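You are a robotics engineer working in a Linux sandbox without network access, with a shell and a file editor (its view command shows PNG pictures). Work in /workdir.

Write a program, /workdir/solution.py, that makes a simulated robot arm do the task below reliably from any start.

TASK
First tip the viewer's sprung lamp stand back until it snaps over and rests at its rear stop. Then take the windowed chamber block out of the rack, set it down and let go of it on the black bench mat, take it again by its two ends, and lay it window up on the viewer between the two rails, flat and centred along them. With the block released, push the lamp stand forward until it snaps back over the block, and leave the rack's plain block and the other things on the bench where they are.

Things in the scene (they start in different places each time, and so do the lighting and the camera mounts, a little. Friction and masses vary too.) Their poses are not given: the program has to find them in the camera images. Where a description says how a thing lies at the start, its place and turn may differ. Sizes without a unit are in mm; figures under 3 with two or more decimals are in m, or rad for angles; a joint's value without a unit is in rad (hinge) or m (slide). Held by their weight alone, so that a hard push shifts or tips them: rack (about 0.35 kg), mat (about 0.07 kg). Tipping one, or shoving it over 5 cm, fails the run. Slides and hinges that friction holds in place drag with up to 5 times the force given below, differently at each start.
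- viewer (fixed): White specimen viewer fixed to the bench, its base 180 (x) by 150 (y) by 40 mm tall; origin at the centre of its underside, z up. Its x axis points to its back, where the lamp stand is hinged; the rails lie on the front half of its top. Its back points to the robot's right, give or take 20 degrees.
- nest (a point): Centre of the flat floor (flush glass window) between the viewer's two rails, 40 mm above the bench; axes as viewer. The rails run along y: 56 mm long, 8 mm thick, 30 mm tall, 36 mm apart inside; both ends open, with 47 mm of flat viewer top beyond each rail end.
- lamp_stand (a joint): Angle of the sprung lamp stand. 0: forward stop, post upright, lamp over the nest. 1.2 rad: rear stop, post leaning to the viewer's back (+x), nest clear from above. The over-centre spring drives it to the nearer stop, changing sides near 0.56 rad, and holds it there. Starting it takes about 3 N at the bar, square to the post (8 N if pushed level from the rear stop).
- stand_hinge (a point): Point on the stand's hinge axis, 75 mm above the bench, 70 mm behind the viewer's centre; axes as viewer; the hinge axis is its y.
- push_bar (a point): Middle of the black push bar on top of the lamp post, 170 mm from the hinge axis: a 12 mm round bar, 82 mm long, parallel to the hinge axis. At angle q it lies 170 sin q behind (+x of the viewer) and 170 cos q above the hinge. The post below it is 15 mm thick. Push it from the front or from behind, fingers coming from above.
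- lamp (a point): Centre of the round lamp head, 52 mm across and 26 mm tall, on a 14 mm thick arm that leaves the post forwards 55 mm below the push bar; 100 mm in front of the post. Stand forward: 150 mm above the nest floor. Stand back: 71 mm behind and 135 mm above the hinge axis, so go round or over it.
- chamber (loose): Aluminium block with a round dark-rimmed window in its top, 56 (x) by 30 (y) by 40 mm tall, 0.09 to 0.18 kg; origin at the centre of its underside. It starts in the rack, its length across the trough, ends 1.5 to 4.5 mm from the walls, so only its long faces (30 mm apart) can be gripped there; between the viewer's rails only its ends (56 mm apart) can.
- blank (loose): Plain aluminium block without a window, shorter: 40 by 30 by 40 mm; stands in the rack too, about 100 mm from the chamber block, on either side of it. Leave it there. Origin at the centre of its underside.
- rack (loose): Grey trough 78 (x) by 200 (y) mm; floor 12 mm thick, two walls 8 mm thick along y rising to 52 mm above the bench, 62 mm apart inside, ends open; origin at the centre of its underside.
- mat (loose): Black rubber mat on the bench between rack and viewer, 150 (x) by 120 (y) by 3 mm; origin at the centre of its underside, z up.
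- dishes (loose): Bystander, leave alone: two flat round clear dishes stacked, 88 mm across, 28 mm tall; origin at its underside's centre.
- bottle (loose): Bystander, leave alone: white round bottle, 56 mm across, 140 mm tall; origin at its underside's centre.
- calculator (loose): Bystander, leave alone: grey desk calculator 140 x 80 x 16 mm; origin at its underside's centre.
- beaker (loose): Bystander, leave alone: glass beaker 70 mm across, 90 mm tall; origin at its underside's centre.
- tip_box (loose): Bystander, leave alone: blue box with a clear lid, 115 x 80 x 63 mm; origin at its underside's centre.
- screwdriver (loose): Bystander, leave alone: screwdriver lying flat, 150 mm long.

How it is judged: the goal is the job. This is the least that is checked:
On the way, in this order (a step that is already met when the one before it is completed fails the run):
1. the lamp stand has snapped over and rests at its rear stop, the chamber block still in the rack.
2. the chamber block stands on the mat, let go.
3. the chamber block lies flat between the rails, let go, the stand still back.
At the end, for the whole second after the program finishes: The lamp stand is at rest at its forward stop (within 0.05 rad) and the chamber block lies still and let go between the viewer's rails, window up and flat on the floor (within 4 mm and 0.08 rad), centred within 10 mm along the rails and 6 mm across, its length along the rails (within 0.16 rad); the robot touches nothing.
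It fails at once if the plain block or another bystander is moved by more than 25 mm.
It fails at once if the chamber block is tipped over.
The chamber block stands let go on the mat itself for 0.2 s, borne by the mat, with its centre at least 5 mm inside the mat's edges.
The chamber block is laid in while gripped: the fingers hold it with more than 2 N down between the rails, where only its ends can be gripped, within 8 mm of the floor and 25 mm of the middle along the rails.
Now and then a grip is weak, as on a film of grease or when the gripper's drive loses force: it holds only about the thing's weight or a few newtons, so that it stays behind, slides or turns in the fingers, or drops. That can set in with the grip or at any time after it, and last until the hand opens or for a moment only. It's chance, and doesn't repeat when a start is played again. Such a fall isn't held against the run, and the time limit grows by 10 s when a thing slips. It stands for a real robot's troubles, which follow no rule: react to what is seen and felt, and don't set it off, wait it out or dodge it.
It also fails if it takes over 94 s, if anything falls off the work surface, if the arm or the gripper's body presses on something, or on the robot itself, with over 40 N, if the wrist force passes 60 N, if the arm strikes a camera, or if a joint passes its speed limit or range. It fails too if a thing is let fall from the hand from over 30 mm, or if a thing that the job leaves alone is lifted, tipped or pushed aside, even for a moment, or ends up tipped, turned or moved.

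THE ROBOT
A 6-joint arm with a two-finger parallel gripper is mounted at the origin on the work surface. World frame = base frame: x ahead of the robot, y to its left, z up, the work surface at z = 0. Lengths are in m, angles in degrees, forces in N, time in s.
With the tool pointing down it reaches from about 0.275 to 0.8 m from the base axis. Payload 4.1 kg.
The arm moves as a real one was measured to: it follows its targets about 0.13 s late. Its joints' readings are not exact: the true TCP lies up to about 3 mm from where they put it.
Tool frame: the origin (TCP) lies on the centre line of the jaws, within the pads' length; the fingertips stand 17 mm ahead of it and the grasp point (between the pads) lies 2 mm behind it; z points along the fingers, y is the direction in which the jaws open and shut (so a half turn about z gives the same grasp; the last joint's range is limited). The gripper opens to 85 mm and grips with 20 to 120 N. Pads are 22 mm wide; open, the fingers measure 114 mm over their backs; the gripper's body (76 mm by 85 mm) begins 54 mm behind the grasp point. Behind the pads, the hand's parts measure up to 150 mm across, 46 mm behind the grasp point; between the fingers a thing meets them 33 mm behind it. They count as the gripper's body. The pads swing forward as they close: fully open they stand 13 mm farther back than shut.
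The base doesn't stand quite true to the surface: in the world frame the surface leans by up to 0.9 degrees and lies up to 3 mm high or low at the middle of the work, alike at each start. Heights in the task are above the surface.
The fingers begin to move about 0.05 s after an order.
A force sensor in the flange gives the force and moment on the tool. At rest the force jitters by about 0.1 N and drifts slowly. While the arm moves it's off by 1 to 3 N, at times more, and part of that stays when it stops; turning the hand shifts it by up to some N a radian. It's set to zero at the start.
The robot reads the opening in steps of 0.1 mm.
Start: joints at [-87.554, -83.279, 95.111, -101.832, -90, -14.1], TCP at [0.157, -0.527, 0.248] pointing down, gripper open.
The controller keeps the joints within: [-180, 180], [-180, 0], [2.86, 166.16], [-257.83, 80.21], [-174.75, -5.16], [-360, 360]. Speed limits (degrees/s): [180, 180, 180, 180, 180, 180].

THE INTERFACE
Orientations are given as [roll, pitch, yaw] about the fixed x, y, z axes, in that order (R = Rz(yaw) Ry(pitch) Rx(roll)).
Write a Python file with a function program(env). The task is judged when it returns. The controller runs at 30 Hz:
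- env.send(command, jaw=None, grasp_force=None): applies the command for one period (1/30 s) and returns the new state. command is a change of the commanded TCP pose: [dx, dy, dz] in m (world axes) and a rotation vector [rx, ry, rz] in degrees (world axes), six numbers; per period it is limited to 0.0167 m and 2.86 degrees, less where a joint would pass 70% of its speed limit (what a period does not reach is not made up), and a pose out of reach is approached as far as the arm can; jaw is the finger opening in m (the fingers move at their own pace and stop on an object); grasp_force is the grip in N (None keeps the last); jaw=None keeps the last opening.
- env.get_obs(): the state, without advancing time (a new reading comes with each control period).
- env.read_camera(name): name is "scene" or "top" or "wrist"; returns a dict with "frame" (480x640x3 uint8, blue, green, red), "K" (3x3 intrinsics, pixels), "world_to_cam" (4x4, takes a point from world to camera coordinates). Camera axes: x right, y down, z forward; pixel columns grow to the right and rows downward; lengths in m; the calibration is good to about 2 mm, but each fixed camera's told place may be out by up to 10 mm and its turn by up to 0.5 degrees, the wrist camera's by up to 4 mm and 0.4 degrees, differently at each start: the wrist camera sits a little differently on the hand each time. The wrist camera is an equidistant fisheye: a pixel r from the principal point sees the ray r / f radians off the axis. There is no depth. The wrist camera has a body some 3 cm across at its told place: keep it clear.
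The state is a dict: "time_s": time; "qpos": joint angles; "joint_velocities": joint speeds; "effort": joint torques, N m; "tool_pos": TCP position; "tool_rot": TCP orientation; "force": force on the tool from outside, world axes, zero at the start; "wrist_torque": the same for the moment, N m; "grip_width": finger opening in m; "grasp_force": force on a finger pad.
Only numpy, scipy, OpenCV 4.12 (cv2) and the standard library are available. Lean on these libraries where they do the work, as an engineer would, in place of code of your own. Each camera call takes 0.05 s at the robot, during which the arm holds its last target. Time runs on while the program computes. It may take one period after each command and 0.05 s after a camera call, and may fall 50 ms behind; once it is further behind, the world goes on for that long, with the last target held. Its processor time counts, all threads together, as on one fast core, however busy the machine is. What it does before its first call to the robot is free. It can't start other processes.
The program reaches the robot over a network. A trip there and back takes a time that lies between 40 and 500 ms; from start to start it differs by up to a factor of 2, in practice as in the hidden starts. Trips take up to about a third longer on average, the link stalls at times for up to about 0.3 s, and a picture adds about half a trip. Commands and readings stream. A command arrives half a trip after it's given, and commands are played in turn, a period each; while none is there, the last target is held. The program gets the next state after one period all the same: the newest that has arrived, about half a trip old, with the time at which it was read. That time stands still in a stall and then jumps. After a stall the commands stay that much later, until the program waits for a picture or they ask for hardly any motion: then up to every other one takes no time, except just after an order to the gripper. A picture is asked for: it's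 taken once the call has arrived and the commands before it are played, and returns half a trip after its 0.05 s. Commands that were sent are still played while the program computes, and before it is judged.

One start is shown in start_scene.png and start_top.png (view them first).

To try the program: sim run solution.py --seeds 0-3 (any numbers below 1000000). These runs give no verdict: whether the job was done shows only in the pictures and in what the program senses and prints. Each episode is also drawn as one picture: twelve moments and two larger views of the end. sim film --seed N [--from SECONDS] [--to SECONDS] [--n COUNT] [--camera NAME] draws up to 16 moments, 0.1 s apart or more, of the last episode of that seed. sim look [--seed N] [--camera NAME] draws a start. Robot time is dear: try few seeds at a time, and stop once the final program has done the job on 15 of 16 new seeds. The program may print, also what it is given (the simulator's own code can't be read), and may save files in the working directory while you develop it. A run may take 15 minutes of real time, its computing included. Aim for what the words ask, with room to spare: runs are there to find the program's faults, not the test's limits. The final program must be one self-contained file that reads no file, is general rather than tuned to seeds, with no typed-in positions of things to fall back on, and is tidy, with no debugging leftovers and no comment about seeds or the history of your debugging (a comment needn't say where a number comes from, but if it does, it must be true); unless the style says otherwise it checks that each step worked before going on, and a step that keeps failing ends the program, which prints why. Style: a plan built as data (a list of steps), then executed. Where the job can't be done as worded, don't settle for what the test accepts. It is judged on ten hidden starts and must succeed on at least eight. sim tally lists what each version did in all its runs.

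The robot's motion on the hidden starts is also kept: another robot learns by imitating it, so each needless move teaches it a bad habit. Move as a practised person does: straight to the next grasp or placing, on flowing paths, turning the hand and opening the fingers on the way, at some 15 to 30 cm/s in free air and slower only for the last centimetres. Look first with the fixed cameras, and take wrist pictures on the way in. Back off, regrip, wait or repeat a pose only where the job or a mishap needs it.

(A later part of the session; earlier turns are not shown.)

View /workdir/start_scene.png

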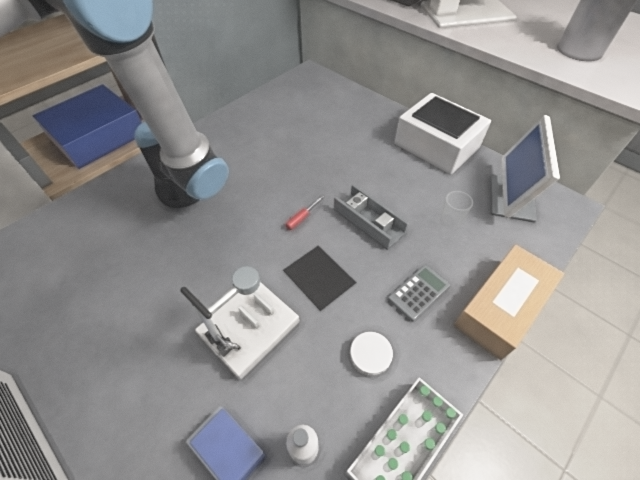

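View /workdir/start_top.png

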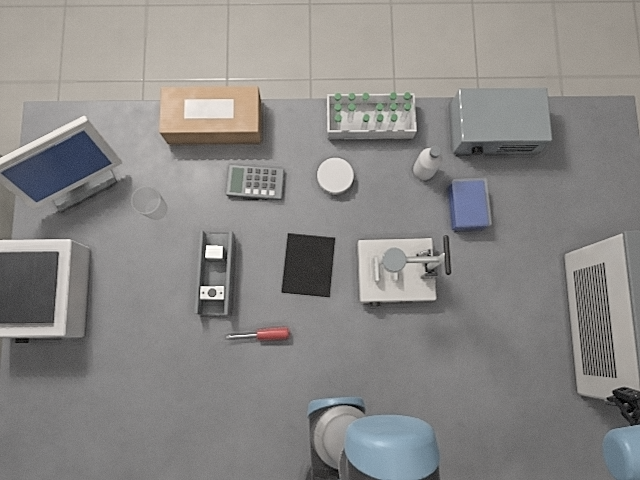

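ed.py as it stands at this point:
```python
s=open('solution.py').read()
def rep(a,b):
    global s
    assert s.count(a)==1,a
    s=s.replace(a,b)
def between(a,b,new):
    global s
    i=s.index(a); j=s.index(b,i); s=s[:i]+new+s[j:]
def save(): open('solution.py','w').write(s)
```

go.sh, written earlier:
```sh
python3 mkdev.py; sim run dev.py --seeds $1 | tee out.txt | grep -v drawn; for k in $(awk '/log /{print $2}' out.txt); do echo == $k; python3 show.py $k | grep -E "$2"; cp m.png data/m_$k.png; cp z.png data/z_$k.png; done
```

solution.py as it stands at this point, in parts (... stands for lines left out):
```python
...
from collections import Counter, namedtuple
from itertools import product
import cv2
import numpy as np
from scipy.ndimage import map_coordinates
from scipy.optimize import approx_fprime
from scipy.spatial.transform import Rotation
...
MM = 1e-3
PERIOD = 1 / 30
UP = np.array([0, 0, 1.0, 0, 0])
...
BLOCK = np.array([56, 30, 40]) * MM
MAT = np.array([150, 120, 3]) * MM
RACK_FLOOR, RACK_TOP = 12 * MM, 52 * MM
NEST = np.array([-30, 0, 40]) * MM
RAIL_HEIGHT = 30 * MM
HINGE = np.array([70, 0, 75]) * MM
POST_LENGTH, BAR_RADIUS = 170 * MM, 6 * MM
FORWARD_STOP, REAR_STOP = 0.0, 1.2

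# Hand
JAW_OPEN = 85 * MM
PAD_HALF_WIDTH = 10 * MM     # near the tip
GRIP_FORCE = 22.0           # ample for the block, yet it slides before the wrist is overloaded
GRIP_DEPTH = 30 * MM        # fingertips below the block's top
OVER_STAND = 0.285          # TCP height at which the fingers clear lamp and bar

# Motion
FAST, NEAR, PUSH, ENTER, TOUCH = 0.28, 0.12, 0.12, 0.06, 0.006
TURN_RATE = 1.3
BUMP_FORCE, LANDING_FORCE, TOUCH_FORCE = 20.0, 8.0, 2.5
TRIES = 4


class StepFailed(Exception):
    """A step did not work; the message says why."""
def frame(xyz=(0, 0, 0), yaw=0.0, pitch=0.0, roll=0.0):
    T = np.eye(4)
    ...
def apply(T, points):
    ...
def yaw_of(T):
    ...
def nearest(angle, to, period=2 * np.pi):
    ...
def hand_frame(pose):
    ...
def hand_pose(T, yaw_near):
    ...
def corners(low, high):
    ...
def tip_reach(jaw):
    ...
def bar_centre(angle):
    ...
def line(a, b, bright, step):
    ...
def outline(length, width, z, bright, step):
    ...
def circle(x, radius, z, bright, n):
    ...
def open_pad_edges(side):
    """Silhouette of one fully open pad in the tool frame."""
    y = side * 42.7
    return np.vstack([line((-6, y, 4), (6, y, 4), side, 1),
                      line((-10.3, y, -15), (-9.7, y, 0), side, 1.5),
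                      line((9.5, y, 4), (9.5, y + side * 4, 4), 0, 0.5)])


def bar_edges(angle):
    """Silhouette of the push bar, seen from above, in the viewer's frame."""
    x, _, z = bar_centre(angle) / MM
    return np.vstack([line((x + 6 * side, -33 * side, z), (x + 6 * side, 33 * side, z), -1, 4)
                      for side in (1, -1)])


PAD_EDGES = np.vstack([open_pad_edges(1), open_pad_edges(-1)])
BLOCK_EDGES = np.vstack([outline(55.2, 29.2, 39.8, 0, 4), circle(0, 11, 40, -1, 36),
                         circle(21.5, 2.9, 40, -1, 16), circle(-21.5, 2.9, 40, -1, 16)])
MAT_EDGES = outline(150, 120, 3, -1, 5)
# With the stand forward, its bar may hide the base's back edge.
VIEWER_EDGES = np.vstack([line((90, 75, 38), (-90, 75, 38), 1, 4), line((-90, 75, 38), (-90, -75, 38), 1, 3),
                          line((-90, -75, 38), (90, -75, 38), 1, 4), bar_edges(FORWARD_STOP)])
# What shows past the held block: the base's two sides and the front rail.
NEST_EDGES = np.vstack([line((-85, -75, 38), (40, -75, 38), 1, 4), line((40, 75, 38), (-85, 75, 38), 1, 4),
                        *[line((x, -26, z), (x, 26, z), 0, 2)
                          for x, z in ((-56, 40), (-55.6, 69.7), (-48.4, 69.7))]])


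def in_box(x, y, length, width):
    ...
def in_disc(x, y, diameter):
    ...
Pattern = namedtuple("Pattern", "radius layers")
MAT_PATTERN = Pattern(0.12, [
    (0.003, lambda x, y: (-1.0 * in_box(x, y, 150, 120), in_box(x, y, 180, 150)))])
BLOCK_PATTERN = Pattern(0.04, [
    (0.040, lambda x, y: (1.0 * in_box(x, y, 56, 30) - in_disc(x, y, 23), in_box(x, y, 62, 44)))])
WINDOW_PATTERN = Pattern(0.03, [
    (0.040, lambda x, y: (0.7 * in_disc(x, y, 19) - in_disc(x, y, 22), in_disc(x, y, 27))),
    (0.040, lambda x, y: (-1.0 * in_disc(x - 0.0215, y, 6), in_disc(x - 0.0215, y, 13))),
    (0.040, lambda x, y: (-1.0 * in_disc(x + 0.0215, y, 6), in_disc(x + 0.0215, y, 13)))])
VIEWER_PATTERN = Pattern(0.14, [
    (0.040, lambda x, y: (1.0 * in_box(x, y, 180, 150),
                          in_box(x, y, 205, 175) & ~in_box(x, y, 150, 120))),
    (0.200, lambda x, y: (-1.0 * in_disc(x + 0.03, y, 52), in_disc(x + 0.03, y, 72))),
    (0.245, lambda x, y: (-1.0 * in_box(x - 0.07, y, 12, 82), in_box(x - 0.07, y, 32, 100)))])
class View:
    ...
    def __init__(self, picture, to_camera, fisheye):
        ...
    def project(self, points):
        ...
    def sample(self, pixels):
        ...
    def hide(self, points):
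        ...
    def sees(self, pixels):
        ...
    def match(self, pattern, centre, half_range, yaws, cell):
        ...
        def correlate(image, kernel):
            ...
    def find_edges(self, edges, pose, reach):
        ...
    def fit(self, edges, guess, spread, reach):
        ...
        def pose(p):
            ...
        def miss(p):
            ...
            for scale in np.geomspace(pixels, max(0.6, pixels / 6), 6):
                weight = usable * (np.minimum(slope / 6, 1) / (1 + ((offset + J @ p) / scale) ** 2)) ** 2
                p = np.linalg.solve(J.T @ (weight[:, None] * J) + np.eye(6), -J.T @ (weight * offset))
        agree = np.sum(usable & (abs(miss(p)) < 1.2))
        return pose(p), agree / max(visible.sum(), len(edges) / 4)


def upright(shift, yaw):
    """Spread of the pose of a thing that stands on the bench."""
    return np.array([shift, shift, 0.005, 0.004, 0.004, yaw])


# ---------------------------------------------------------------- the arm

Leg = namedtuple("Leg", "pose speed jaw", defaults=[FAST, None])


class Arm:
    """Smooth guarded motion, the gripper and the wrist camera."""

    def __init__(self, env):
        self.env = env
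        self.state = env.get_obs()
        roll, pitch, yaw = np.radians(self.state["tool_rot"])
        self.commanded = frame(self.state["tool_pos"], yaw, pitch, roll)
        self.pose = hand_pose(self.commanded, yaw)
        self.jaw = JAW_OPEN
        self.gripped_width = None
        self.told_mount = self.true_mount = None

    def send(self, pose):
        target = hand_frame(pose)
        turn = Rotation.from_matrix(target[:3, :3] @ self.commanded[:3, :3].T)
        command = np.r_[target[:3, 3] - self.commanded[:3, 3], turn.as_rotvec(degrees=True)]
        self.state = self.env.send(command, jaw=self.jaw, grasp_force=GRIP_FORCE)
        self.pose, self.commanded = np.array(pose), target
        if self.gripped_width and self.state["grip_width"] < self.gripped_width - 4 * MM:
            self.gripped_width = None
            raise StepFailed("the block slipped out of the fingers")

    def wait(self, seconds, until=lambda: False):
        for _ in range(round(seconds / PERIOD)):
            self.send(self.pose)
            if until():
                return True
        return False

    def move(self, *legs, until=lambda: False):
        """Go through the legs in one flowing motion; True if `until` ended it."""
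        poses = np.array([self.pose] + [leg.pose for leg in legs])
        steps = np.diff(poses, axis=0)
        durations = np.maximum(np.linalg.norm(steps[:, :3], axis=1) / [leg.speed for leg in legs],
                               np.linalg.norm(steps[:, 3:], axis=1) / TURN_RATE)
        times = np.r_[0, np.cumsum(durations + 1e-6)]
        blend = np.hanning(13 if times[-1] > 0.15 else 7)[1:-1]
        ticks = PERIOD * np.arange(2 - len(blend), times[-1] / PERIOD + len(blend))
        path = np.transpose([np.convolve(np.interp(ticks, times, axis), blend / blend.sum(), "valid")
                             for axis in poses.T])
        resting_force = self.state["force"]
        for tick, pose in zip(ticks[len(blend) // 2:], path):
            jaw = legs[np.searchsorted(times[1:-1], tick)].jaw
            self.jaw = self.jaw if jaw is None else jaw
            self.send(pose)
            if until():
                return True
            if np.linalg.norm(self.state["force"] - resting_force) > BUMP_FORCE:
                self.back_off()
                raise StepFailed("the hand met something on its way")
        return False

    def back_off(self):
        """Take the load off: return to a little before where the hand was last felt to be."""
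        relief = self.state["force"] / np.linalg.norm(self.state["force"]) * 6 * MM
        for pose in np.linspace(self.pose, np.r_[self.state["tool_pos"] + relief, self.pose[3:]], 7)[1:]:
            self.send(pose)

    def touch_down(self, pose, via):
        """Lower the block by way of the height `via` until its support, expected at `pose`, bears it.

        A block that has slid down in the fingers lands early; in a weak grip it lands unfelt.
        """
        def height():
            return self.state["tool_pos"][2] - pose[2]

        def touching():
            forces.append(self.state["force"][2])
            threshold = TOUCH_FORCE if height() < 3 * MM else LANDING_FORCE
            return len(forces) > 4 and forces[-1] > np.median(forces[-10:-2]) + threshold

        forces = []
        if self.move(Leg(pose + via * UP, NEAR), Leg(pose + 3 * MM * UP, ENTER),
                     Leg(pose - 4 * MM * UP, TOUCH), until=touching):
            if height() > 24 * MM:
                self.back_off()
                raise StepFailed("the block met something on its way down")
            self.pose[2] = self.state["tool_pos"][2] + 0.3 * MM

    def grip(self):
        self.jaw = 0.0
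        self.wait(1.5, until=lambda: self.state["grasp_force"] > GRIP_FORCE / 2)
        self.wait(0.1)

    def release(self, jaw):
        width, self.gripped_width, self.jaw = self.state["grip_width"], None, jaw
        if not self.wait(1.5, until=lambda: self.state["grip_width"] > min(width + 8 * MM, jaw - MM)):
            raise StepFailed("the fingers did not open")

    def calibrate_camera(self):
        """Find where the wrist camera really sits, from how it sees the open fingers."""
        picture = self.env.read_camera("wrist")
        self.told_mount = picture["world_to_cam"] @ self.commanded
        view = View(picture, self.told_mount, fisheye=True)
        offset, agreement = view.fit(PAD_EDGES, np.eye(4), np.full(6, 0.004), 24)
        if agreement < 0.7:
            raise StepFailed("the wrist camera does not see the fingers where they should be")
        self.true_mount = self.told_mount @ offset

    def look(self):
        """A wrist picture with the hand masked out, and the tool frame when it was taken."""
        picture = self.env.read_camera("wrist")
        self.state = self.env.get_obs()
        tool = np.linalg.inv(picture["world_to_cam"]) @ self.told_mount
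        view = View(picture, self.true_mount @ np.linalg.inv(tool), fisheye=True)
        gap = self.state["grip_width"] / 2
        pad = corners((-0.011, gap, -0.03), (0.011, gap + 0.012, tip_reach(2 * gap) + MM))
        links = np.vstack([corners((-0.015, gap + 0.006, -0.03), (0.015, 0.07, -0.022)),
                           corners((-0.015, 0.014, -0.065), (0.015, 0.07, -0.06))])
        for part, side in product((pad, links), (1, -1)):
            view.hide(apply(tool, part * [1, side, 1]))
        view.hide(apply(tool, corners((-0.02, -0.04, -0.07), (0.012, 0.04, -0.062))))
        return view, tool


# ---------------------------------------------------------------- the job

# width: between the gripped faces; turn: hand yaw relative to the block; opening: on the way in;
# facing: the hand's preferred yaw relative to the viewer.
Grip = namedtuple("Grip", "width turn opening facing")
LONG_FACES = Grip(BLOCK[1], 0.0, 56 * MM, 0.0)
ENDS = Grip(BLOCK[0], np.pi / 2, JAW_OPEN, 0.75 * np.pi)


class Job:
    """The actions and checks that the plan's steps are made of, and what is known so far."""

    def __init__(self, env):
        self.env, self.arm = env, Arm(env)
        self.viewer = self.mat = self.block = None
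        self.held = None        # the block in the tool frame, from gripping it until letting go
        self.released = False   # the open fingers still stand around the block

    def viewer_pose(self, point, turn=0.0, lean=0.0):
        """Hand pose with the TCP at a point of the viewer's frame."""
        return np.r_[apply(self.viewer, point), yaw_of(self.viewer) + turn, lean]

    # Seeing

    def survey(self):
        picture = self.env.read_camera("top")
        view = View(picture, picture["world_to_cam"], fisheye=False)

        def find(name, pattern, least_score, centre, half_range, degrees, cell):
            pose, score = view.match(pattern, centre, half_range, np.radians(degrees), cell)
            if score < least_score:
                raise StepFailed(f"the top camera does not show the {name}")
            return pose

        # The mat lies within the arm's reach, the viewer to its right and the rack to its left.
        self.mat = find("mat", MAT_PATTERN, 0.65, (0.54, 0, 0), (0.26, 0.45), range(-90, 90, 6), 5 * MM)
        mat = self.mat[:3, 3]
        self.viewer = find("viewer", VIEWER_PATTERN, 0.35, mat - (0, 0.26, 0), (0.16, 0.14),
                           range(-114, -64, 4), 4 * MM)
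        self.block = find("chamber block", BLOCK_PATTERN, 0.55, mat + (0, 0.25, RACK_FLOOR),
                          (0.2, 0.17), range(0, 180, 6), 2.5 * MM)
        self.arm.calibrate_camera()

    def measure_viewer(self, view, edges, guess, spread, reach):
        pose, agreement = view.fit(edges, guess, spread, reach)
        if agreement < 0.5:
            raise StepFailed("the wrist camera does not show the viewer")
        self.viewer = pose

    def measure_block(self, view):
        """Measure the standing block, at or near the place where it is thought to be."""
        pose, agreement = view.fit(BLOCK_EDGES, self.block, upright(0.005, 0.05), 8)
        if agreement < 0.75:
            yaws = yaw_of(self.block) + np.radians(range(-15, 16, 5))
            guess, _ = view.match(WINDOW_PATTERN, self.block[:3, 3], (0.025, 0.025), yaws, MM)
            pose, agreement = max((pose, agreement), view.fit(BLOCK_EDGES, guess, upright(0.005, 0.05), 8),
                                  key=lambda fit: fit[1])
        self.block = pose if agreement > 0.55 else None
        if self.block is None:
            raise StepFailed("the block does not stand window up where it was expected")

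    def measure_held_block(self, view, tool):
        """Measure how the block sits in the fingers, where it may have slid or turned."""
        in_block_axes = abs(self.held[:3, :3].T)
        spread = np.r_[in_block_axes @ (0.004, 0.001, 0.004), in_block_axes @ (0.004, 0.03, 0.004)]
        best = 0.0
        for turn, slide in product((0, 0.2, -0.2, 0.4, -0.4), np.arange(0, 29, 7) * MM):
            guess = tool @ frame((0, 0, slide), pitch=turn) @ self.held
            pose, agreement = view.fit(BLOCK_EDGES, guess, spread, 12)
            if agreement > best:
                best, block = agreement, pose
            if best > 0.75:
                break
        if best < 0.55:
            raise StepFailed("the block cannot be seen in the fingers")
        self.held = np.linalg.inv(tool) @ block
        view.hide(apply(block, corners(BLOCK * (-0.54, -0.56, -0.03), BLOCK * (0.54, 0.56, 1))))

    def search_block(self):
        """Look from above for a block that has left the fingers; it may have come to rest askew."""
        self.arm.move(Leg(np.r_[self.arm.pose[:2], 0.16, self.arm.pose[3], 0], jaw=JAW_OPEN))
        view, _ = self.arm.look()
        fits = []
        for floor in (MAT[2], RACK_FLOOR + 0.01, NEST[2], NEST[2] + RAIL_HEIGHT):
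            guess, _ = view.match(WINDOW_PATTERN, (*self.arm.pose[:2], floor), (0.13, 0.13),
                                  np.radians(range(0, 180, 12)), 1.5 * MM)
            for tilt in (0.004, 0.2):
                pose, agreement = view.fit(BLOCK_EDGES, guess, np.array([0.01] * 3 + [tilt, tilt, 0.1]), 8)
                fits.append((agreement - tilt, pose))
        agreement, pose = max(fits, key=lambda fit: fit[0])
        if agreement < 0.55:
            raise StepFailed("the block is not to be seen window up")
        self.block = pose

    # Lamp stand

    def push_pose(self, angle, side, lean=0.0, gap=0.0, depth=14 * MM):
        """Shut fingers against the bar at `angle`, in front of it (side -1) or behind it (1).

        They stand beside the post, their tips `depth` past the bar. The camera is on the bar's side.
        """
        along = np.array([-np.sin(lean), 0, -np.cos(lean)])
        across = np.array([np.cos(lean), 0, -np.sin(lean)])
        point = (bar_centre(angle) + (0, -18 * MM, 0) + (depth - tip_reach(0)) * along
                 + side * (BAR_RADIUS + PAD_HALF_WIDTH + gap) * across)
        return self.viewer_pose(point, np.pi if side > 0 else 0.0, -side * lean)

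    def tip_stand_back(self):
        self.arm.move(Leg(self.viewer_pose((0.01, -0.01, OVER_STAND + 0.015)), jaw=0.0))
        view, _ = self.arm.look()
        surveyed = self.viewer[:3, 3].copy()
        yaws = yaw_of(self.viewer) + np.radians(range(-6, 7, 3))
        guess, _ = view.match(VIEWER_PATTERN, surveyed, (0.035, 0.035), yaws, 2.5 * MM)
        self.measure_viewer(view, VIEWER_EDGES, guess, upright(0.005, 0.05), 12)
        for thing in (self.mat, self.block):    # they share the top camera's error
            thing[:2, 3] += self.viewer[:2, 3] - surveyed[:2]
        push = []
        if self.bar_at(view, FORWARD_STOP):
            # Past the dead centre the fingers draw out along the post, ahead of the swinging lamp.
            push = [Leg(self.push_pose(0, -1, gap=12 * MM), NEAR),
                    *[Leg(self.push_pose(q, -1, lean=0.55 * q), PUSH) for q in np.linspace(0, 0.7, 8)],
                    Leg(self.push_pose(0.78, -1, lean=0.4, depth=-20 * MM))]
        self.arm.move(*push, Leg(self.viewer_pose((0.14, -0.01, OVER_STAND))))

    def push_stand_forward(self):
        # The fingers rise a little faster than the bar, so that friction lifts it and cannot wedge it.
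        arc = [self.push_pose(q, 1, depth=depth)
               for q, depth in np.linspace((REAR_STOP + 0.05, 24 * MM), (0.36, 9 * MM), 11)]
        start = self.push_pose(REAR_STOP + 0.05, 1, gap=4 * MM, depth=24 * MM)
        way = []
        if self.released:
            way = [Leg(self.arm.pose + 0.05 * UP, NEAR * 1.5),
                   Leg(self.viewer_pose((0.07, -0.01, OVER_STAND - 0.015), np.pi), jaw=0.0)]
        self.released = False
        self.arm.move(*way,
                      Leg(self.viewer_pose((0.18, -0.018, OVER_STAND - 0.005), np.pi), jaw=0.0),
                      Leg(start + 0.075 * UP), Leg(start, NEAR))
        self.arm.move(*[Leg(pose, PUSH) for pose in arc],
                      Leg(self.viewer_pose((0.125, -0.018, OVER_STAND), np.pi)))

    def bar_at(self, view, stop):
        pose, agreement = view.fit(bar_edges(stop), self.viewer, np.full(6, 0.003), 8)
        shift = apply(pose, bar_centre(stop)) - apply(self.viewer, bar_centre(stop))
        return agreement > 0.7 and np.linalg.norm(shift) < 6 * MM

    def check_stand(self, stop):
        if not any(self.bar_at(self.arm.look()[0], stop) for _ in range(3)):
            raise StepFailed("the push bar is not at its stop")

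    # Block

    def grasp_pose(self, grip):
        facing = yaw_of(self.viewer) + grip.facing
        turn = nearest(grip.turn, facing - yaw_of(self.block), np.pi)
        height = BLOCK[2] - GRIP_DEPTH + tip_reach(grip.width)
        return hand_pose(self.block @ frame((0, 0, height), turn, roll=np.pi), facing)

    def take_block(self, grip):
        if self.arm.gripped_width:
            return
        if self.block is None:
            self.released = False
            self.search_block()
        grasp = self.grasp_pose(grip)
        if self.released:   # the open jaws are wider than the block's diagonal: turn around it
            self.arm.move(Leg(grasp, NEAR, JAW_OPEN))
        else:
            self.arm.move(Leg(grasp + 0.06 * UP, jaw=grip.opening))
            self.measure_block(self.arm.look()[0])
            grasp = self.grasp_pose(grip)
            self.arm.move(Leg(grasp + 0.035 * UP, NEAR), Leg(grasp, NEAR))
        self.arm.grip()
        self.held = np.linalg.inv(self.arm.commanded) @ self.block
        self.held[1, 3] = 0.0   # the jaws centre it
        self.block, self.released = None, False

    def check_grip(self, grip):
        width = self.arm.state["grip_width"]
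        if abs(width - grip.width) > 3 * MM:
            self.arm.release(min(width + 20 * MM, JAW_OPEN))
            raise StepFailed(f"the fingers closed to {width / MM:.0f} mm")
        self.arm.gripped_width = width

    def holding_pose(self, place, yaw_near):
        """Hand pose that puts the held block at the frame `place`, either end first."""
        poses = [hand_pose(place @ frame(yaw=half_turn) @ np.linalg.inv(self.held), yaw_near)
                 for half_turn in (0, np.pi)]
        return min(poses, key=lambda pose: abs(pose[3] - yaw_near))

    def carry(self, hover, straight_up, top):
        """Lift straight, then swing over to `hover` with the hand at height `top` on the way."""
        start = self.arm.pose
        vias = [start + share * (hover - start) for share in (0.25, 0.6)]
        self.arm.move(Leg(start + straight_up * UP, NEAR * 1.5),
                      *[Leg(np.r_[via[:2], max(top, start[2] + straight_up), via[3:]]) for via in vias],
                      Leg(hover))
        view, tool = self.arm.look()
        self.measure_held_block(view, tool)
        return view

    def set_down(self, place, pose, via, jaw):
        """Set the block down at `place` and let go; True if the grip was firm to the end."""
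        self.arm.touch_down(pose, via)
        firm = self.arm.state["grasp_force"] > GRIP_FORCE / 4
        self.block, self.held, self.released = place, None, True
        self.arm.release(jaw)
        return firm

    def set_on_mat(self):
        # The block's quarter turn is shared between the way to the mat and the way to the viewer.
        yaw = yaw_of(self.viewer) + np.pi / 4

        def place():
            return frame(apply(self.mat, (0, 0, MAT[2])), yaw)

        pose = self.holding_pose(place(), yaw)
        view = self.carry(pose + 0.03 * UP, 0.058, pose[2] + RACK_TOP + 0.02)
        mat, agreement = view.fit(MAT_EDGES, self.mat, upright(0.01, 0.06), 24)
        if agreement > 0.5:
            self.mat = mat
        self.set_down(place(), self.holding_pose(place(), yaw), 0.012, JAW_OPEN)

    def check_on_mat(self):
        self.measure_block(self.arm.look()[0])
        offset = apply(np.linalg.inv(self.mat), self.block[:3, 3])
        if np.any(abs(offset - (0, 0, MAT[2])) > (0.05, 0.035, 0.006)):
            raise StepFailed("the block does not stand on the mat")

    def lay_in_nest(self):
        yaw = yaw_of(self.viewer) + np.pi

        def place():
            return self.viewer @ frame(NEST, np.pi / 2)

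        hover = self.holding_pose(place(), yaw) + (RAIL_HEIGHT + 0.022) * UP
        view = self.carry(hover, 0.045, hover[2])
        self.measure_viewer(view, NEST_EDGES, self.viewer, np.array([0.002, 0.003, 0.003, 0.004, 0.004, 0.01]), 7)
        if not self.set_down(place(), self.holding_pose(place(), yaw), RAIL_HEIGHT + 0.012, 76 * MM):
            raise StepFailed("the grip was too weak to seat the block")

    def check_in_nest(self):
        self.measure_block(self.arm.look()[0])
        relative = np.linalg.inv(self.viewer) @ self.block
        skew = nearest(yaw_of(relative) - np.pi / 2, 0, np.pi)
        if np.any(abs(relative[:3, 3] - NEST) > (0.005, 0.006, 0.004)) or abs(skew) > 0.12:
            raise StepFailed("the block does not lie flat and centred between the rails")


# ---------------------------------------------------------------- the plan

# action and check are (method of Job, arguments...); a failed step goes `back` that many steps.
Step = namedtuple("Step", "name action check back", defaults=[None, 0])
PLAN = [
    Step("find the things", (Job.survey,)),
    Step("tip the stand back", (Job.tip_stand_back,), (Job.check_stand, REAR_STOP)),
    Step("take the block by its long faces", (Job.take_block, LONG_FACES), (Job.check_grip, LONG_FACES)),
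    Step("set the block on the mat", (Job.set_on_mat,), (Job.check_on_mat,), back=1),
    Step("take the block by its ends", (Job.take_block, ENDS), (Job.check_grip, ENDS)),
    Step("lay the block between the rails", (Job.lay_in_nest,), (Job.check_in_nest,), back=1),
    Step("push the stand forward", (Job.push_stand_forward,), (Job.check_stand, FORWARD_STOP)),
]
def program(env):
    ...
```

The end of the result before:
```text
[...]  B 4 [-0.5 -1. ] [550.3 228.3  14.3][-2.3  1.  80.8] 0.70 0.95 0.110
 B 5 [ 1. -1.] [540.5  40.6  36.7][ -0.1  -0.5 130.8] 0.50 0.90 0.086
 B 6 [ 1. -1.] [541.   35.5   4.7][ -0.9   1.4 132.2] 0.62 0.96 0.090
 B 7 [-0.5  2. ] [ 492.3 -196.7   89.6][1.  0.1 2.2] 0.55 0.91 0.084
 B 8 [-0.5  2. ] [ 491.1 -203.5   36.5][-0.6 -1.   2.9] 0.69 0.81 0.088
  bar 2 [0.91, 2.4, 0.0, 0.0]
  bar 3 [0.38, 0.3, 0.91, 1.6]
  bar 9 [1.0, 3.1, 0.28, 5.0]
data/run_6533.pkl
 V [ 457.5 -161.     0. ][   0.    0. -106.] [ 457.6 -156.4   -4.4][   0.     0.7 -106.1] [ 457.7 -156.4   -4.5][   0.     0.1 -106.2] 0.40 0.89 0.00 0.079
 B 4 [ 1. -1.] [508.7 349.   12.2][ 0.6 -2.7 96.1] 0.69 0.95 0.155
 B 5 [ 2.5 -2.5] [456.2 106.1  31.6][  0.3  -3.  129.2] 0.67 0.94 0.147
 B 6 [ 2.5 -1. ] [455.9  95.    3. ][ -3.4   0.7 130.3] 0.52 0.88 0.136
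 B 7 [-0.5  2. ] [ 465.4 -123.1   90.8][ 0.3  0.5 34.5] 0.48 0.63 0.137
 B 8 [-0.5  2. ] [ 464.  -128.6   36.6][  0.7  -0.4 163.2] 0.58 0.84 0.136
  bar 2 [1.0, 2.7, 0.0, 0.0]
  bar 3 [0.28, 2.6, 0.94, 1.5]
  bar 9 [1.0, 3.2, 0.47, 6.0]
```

```bash
cd /workdir; python3 - <<'E'
from ed import *
between("        pose, agreement = view.fit(bar_edges","    def check_stand","""        return view.fit(bar_edges(stop), self.viewer, np.full(6, 0.003), 8)[1] > 0.72

""")
save()
E
mkdir -p old; mv data/run_* old/; bash go.sh 1,4,5,6,24,38 'tip_|check_st|measure|lay_|check_in|take_'
```

```text
seed 1: ran (24.78 s, 0.18 s of it while the program computed)
  peaks (forces smoothed over 0.04 s; joint_speed as a share of its limit): {'wrist_N': 14.38, 'joint_speed': 0.55}
  printed:
    touch None dz -1.4 lean -0.0
    touch None dz 0.8 lean -0.7
    Done: the block lies in the viewer and the stand is forward.
    log 22936
seed 4: ran (24.36 s, 0.18 s of it while the program computed)
  peaks (forces smoothed over 0.04 s; joint_speed as a share of its limit): {'wrist_N': 16.59, 'joint_speed': 0.51}
  printed:
    touch None dz 0.9 lean -0.1
    touch None dz 1.3 lean -0.6
    Done: the block lies in the viewer and the stand is forward.
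    log 22994
seed 5: ran (24.02 s, 0.17 s of it while the program computed)
  peaks (forces smoothed over 0.04 s; joint_speed as a share of its limit): {'wrist_N': 23.2, 'joint_speed': 0.57}
  printed:
    touch None dz -0.8 lean -0.8
    touch None dz 1.3 lean -0.2
    Done: the block lies in the viewer and the stand is forward.
    log 19120
seed 6: ran (24.88 s, 0.14 s of it while the program computed)
  peaks (forces smoothed over 0.04 s; joint_speed as a share of its limit): {'wrist_N': 30.52, 'joint_speed': 0.47}
  printed:
    touch None dz -0.0 lean 0.0
    touch None dz 1.0 lean -0.7
    Done: the block lies in the viewer and the stand is forward.
    log 25457
seed 24: ran (11.96 s, 0.23 s of it while the program computed)
  peaks (forces smoothed over 0.04 s; joint_speed as a share of its limit): {'wrist_N': 3.55, 'joint_speed': 0.31}
  printed:
    'tip the stand back' failed: the push bar is not at its stop. Trying again.
    'tip the stand back' failed: the push bar is not at its stop. Trying again.
    'tip the stand back' failed: the push bar is not at its stop. Trying again.
    Giving up on 'tip the stand back': the wrist camera does not show the viewer.
    log 22711
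seed 38: ran (24.21 s, 0.15 s of it while the program computed)
  peaks (forces smoothed over 0.04 s; joint_speed as a share of its limit): {'wrist_N': 37.58, 'joint_speed': 0.58}
  printed:
    touch None dz -0.1 lean 0.2
    touch None dz 0.8 lean -0.6
    Done: the block lies in the viewer and the stand is forward.
    log 28718
6 run
== 22936
tip_stand_back     5.7 [0.82, 0.94] V[607.1 -38.6  -0.7][  0.    0.4 -74. ]
check_stand        5.9 [0.94]
take_block         9.8 [0.32, 0.93] B- H[-0.  0. 26.][180.  -0. 180.]
measure_held_block 11.5 [0.88] H[-0.9  0.2 27.3][180.   0. 180.]
take_block         15.3 [] B- H[ 0.   0.  22.4][180.   0.  90.]
measure_held_block 16.8 [0.9] H[-0.7  0.1 21. ][179.7   0.   90. ]
lay_in_nest        18.4 [0.9, 0.92] V[607.5 -38.9  -0.4][  0.    0.5 -74.1] B[599.4 -10.4  39.8][ 0.5 -0.  15.9] H-
check_in_nest      18.6 [0.8] B[598.8  -9.8  40.3][ 0.4 -0.  15.4]
check_stand        23.4 [0.94]
== 22994
tip_stand_back     5.5 [0.8, 1.0] V[536.  -66.4  -3.7][   0.     0.2 -103.8]
check_stand        5.8 [0.97]
take_block         9.8 [0.3, 0.97] B- H[ 0.  0. 26.][-180.    0.  180.]
measure_held_block 11.5 [0.94] H[-0.7  0.2 26.9][-180.     0.1  179.9]
take_block         14.9 [] B- H[ 0.   0.  22.4][180.   0.  90.]
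measure_held_block 16.5 [0.97] H[-1.1  0.2 23. ][179.6   0.   90. ]
lay_in_nest        18.1 [0.97, 0.73] V[536.4 -66.1  -2.1][   0.     0.2 -103.8] B[543.5 -37.2  38. ][  0.2  -0.  -13.8] H-
check_in_nest      18.3 [0.81] B[543.5 -36.4  39.5][  0.2  -0.  -14.1]
check_stand        23.0 [1.0]
== 19120
tip_stand_back     5.5 [0.88, 1.0] V[437.   23.4  -3. ][  0.    0.5 -96.9]
check_stand        5.7 [0.97]
take_block         9.5 [0.91] B- H[-0.  0. 26.][180.  -0. 180.]
measure_held_block 11.0 [0.96] H[-1.2  0.3 25.8][180.    0.8 180. ]
take_block         14.7 [] B- H[ 0.   0.  22.4][180.   0.  90.]
measure_held_block 16.2 [0.91] H[-0.7  0.2 21.8][-179.8    0.    90. ]
lay_in_nest        17.8 [0.91, 0.93] V[436.8  23.4  -2.5][  0.    0.3 -96.9] B[440.3  53.   37.7][ 0.3 -0.  -6.9] H-
check_in_nest      17.9 [0.88] B[440.2  53.2  38.5][ 0.3 -0.  -7.4]
check_stand        22.7 [0.97]
== 25457
tip_stand_back     5.0 [0.76, 1.0] V[ 446.8 -239.8   -6.9][  0.    0.5 -91.3]
check_stand        5.1 [0.81]
take_block         9.3 [0.99] B- H[ 0.  0. 26.][ 180.    0. -180.]
measure_held_block 11.0 [0.91] H[-0.8  0.3 27.1][180.  -0. 180.]
take_block         14.6 [] B- H[-0.   0.  22.4][-180.    0.   90.]
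measure_held_block 16.5 [0.9] H[-0.8  0.2 22.8][180.   0.  90.]
lay_in_nest        18.4 [0.9, 0.94] V[ 447.  -240.3   -4.9][  0.1   0.6 -91.7] B[ 447.8 -210.8   35.4][ 0.6 -0.1 -1.7] H-
check_in_nest      18.7 [0.85] B[ 447.9 -210.5   36.4][ 0.6 -0.1 -1.8]
check_stand        23.6 [0.97]
== 22711
tip_stand_back     4.8 [0.74, 0.91] V[ 476.6 -228.3   -4.5][  0.    0.3 -89.3]
check_stand        5.2 [0.5, 0.53, 0.5]
tip_stand_back     7.0 [0.7, 0.66] V[ 476.8 -249.3   -5.3][  0.    0.2 -89.4]
check_stand        7.4 [0.0, 0.0, 0.0]
tip_stand_back     9.3 [0.62, 0.59] V[ 476.8 -261.1   -5.6][ -0.    0.  -89.3]
check_stand        9.6 [0.0, 0.0, 0.0]
tip_stand_back     10.6 [0.47]
== 28718
tip_stand_back     4.8 [0.81, 0.94] V[ 455.6 -249.8   -5. ][  0.    0.4 -85.1]
check_stand        4.9 [0.94]
take_block         8.9 [0.95] B- H[-0.  0. 26.][180.  -0. 180.]
measure_held_block 10.7 [0.84] H[ 0.6  0.3 24.2][180.   -0.2 180. ]
take_block         14.1 [] B- H[ 0.   0.  22.4][180.    0.1  90. ]
measure_held_block 15.7 [0.94] H[-0.9  0.3 23.1][179.8   0.1  90. ]
lay_in_nest        17.8 [0.94, 0.83] V[ 455.2 -249.4   -4.4][  0.    0.4 -85. ] B[ 452.6 -219.8   35.9][ 0.4 -0.   5. ] H-
check_in_nest      18.1 [0.81] B[ 452.5 -219.1   37.1][ 0.4 -0.   4.7]
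check_stand        22.9 [0.94]
```

```bash
cd /workdir; grep drawn out.txt; python3 -c "
import cv2,numpy as np
cv2.imwrite('z.png',cv2.imread('data/z_22711.png')[:960])
cv2.imwrite('m.png',np.vstack([cv2.imread('data/m_%s.png'%k)[:600] for k in (28718,25457,19120)]))"
```

View /workdir/z.png

View /workdir/m.png

```text
seed 1 drawn, picture: /workdir/pics/film_21_1.png
seed 4 drawn, picture: /workdir/pics/film_21_4.png
seed 5 drawn, picture: /workdir/pics/film_21_5.png
seed 6 drawn, picture: /workdir/pics/film_21_6.png
seed 24 drawn, picture: /workdir/pics/film_21_24.png
seed 38 drawn, picture: /workdir/pics/film_21_38.png
```

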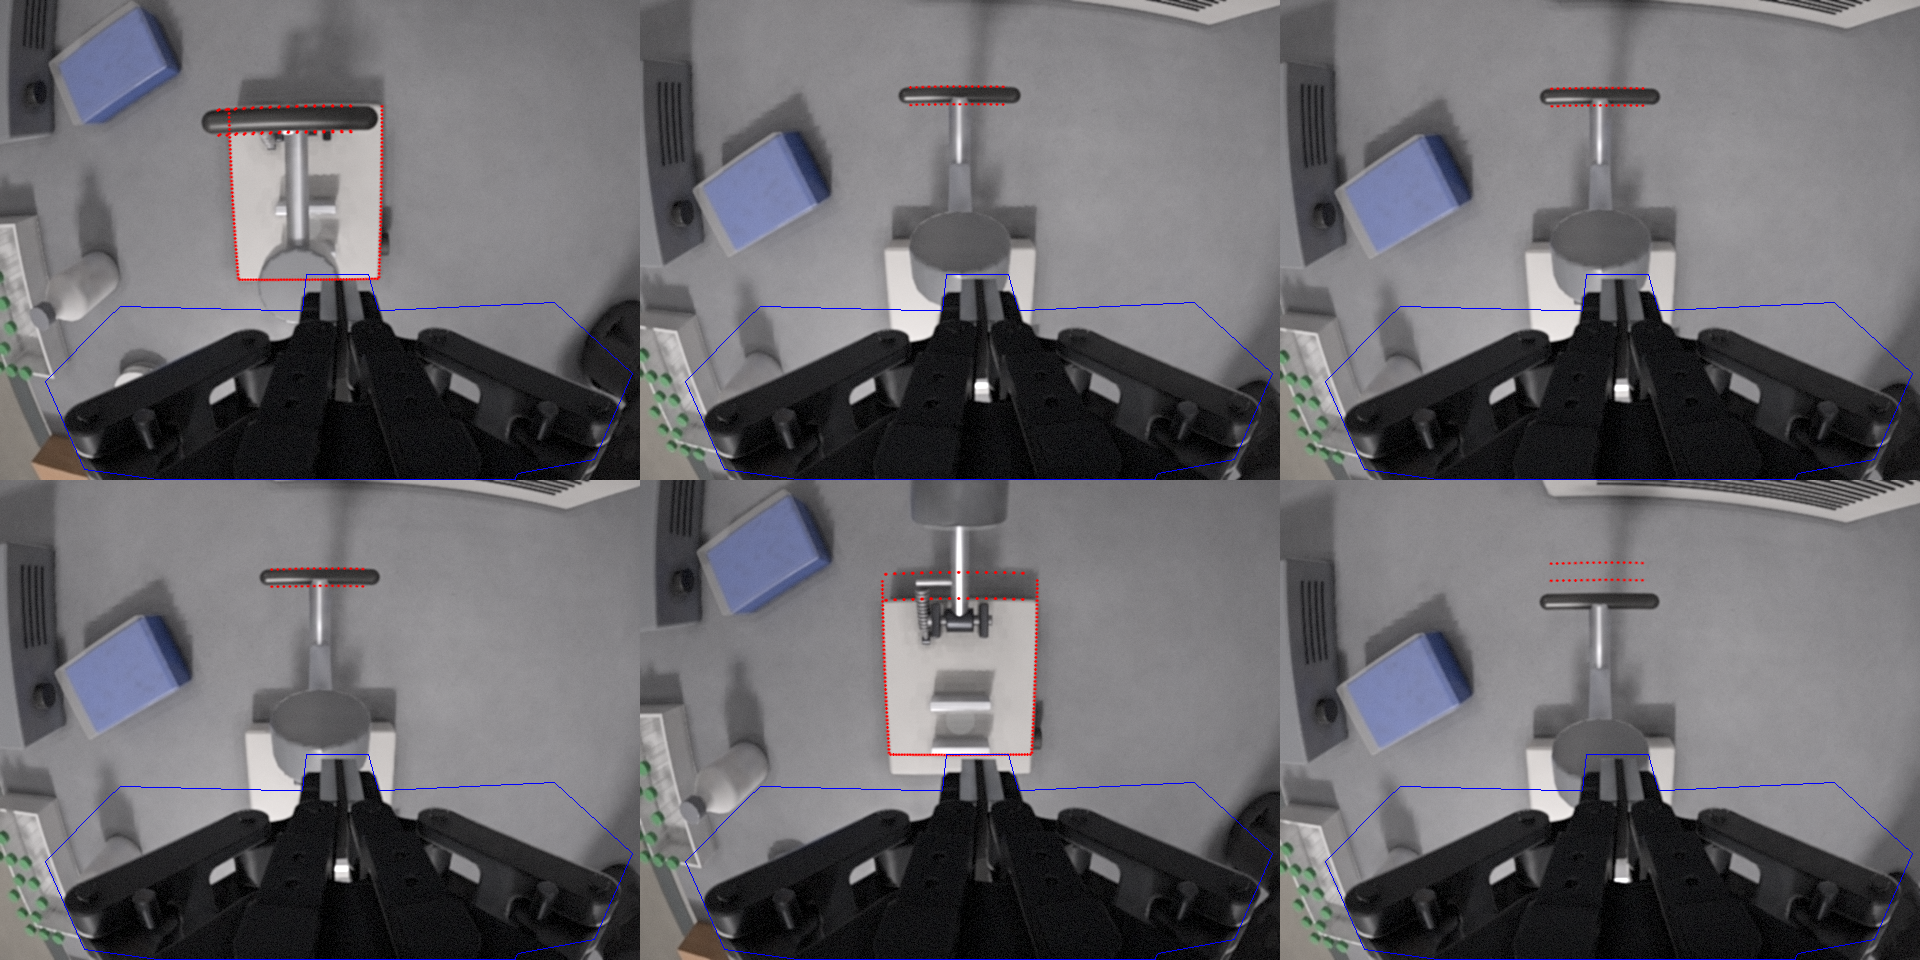

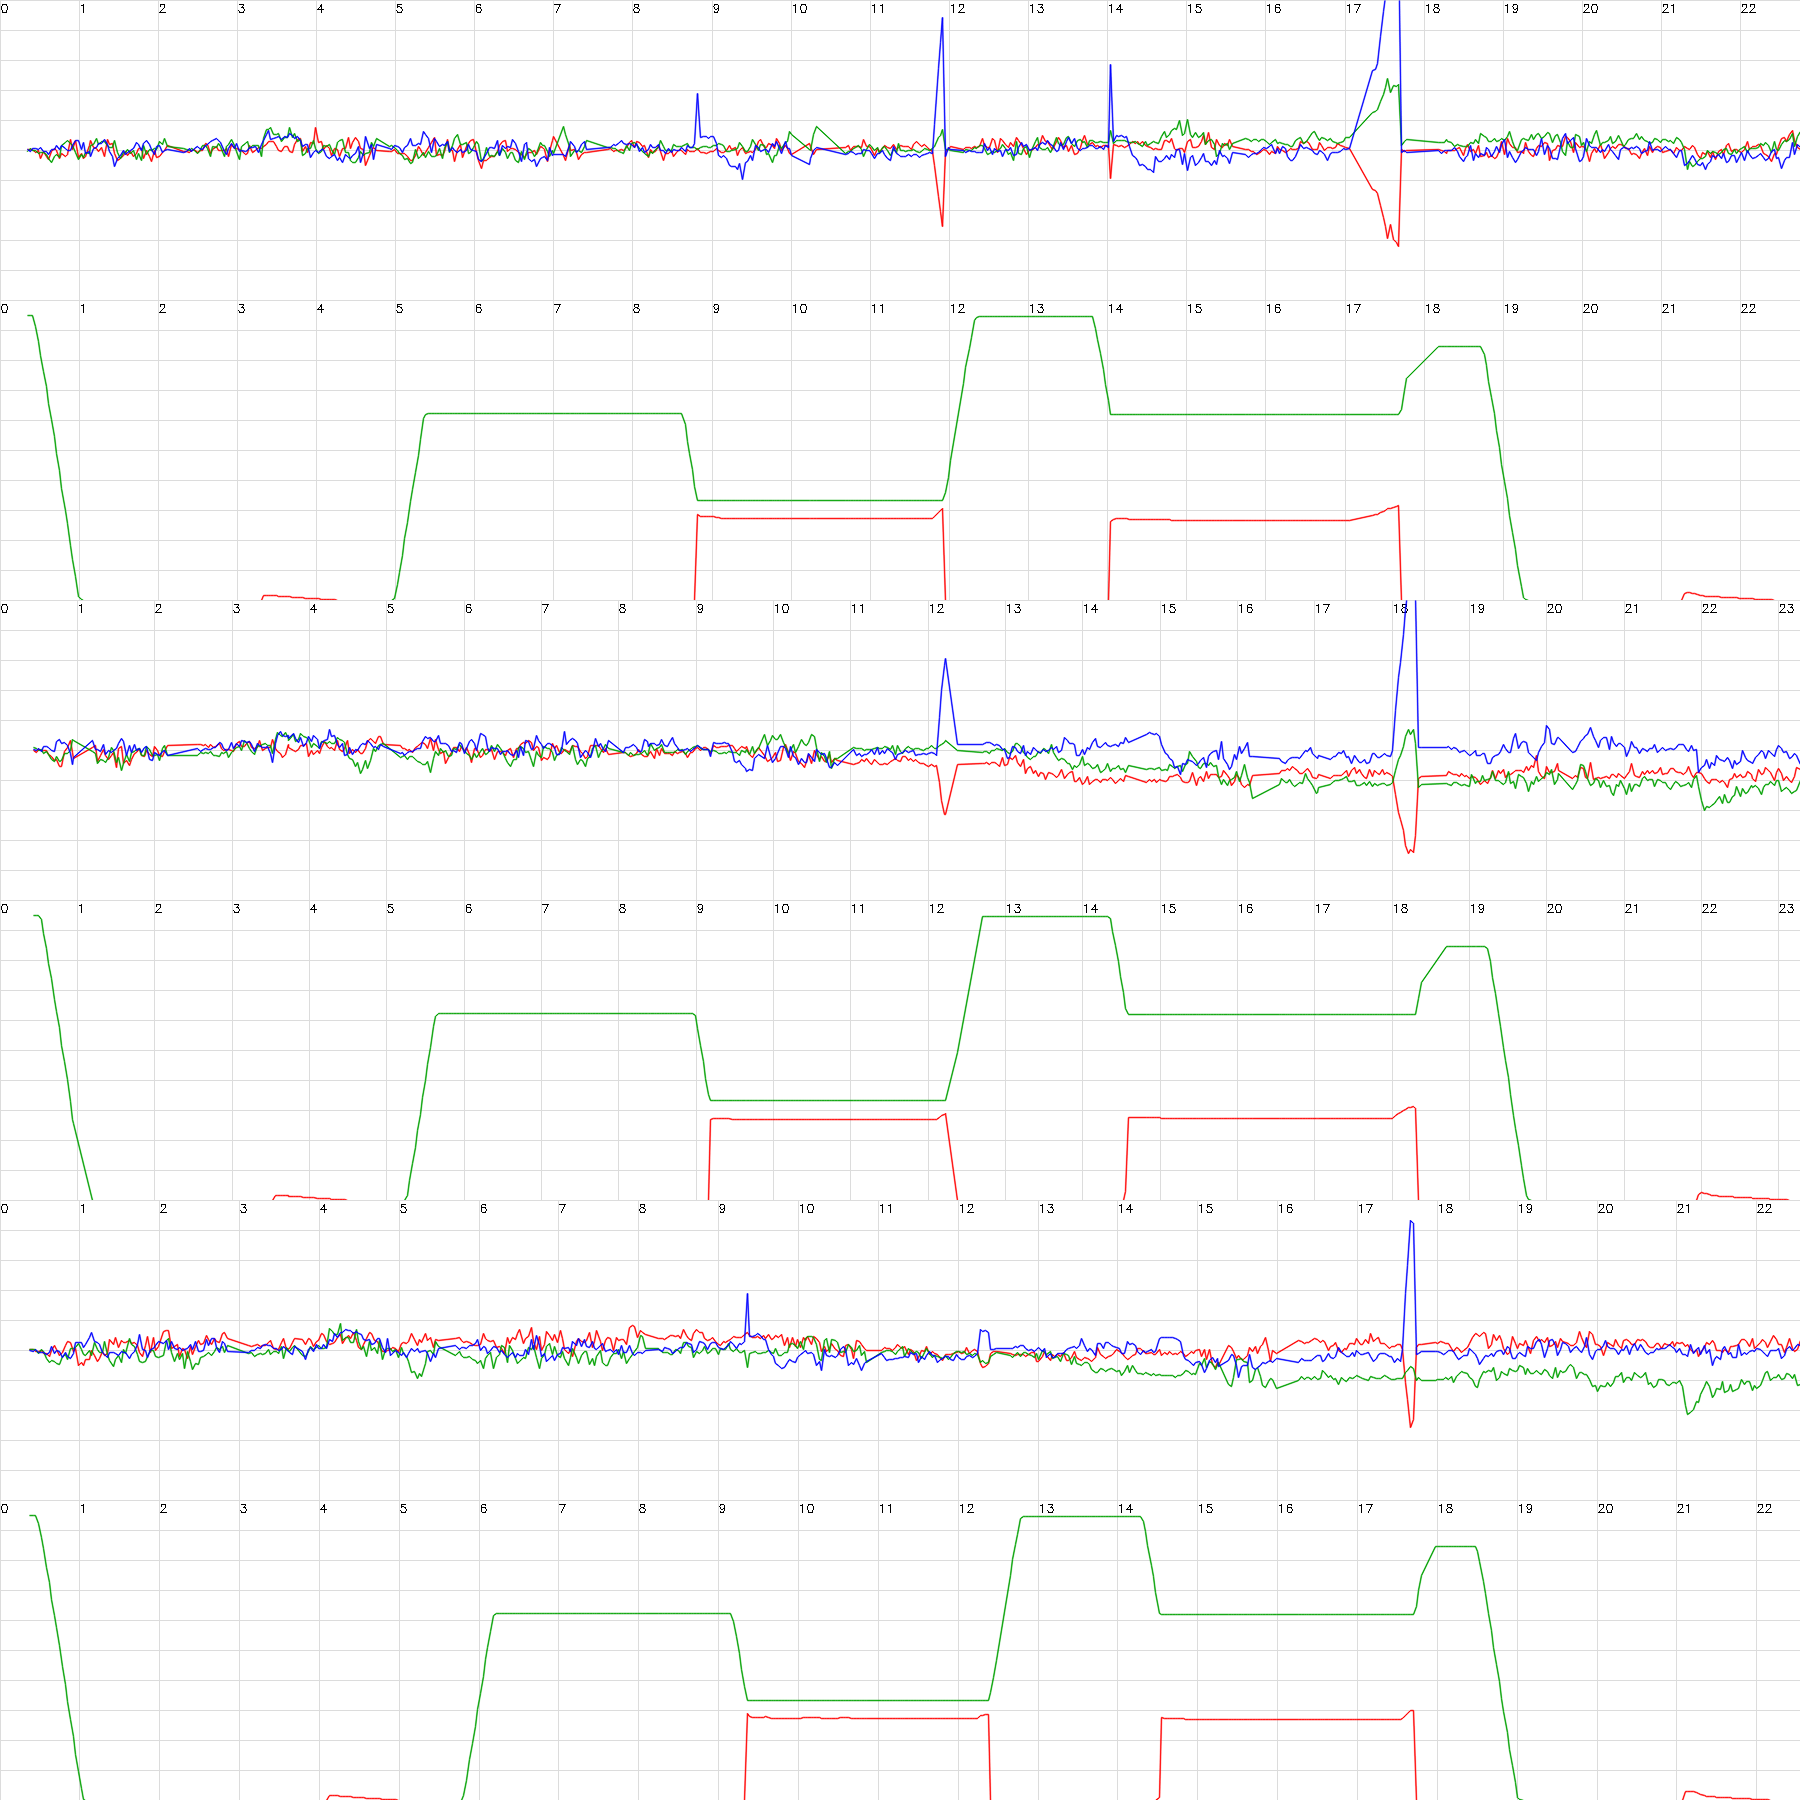

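```bash
cd /workdir; python3 - <<'E'
from ed import *
rep("\n\ndef upright",'''
    def bar_contrast(self, viewer, angle):
        """How much darker than both its sides the strip is where the bar would be at `angle`."""
        dx, dy = np.meshgrid(np.arange(-14, 15) * MM, np.linspace(-32, 32, 17) * MM)
        points = bar_centre(angle) + np.dstack([dx, dy, np.zeros_like(dx)])
        across = np.median(self.sample(self.project(apply(viewer, points))), axis=0)
        return max(1 - np.percentile(across[i - 5:i + 6], 20) / (min(across[i - 10], across[i + 10]) + 1)
                   for i in range(10, 19))


def upright''')
between("def bar_edges","PAD_EDGES = np","")
rep("line((-90, -75, 38), (90, -75, 38), 1, 4), bar_edges(FORWARD_STOP)])","""line((-90, -75, 38), (90, -75, 38), 1, 4),
                          line((76, -33, 245), (76, 33, 245), -1, 4),
                          line((64, 33, 245), (64, -33, 245), -1, 4)])""")
rep("# With the stand forward, its bar may hide the base's back edge.","# Three sides of the base, and the bar at its forward stop, where it may hide the fourth.")
between("    def tip_stand_back","    def push_stand_forward",'''    def approach_viewer(self):
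        self.arm.move(Leg(self.viewer_pose((0.01, -0.01, OVER_STAND + 0.015)), jaw=0.0))
        view, _ = self.arm.look()
        surveyed = self.viewer[:3, 3]
        yaws = yaw_of(self.viewer) + np.radians(range(-6, 7, 3))
        guess, _ = view.match(VIEWER_PATTERN, surveyed, (0.035, 0.035), yaws, 2.5 * MM)
        viewer, agreement = view.fit(VIEWER_EDGES, guess, upright(0.005, 0.05), 12)
        if agreement < 0.5 or view.bar_contrast(viewer, FORWARD_STOP) < BAR_CONTRAST:
            raise StepFailed("the wrist camera does not show the viewer with its stand forward")
        self.viewer = viewer
        for thing in (self.mat, self.block):    # they share the top camera's error
            thing[:2, 3] += viewer[:2, 3] - surveyed[:2]

    def tip_stand_back(self):
        # Past the dead centre the fingers draw out along the post, ahead of the swinging lamp.
        self.arm.move(Leg(self.push_pose(FORWARD_STOP, -1, gap=12 * MM), NEAR),
                      *[Leg(self.push_pose(q, -1, lean=0.55 * q), PUSH) for q in np.linspace(0, 0.7, 8)],
                      Leg(self.push_pose(0.78, -1, lean=0.4, depth=-20 * MM)),
                      Leg(self.viewer_pose((0.14, -0.01, OVER_STAND))))

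''')
between("    def bar_at","    def check_stand","")
rep("self.bar_at(self.arm.look()[0], stop) for","self.arm.look()[0].bar_contrast(self.viewer, stop) > BAR_CONTRAST for")
between("    def measure_viewer","    def measure_block","")
between("        self.measure_viewer(view, NEST","        if not self.set_down",'''        spread = np.array([0.002, 0.003, 0.003, 0.004, 0.004, 0.01])
        viewer, agreement = view.fit(NEST_EDGES, self.viewer, spread, 7)
        if agreement < 0.4:
            raise StepFailed("the wrist camera does not show the rails")
        self.viewer = viewer
''')
rep('''    Step("tip the stand back", (Job.tip_stand_back,), (Job.check_stand, REAR_STOP)),''','''    Step("approach the viewer", (Job.approach_viewer,)),
    Step("tip the stand back", (Job.tip_stand_back,), (Job.check_stand, REAR_STOP), back=1),''')
rep("TRIES = 4\n","\nBAR_CONTRAST = 0.28\nTRIES = 4\n")
rep("GRIP_FORCE = 22.0","GRIP_FORCE = 20.0")
rep("0.06, 0.006\n","0.06, 0.005\n")
save()
E
cat > t8.py <<'E'
import pickle,glob,time
from solution import *
for f in sorted(glob.glob('data/run_*')):
    L=pickle.load(open(f,'rb')); told,true=L['ev'][0][-2:]; VV=L['ev'][1][3]; out=[]
    for i,(n,d,o) in enumerate(L['pics']):
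        if i<2 or o['tool_pos'][2]<.26: continue
        tool=np.linalg.inv(d['world_to_cam'])@told; v=View(d,true@np.linalg.inv(tool),True)
        out.append('%d:%.2f/%.2f'%(i,v.bar_contrast(VV,0),v.bar_contrast(VV,1.2)))
    print(f,*out)
E
python3 t8.py; sed -n '/def find_edges/,/^def upright/p' solution.py | tail -22
```

```text
data/run_19120.pkl 2:0.70/0.01 3:0.37/0.58 9:0.54/0.03
data/run_22711.pkl 2:0.41/0.01 3:0.04/0.63 4:0.07/0.60 5:0.05/0.61 6:0.23/0.01 7:0.26/0.64 8:0.21/0.63 9:0.27/0.62 10:-0.06/0.01 11:0.02/0.61 12:0.13/0.61 13:0.15/0.63 14:0.01/0.01
data/run_22936.pkl 2:0.50/0.01 3:0.24/0.38 9:0.41/0.02
data/run_22994.pkl 2:0.53/0.01 3:0.22/0.57 9:0.58/0.08
data/run_25457.pkl 2:0.65/0.01 3:0.17/0.62 9:0.74/0.24
data/run_28718.pkl 2:0.59/0.01 3:0.00/0.51 9:0.53/-0.00
        for pixels in np.round(np.geomspace(reach, 2, 5)):
            found, normal, slope = self.find_edges(edges, pose(p), pixels)
            visible = self.sees(found)
            usable = visible & (slope > 1.5)
            J = approx_fprime(p, miss, 1e-4)
            offset = miss(p) - J @ p
            for scale in np.geomspace(pixels, max(0.6, pixels / 6), 6):
                weight = usable * (np.minimum(slope / 6, 1) / (1 + ((offset + J @ p) / scale) ** 2)) ** 2
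                p = np.linalg.solve(J.T @ (weight[:, None] * J) + np.eye(6), -J.T @ (weight * offset))
        agree = np.sum(usable & (abs(miss(p)) < 1.2))
        return pose(p), agree / max(visible.sum(), len(edges) / 4)

    def bar_contrast(self, viewer, angle):
        """How much darker than both its sides the strip is where the bar would be at `angle`."""
        dx, dy = np.meshgrid(np.arange(-14, 15) * MM, np.linspace(-32, 32, 17) * MM)
        points = bar_centre(angle) + np.dstack([dx, dy, np.zeros_like(dx)])
        across = np.median(self.sample(self.project(apply(viewer, points))), axis=0)
        return max(1 - np.percentile(across[i - 5:i + 6], 20) / (min(across[i - 10], across[i + 10]) + 1)
                   for i in range(10, 19))


def upright(shift, yaw):
```

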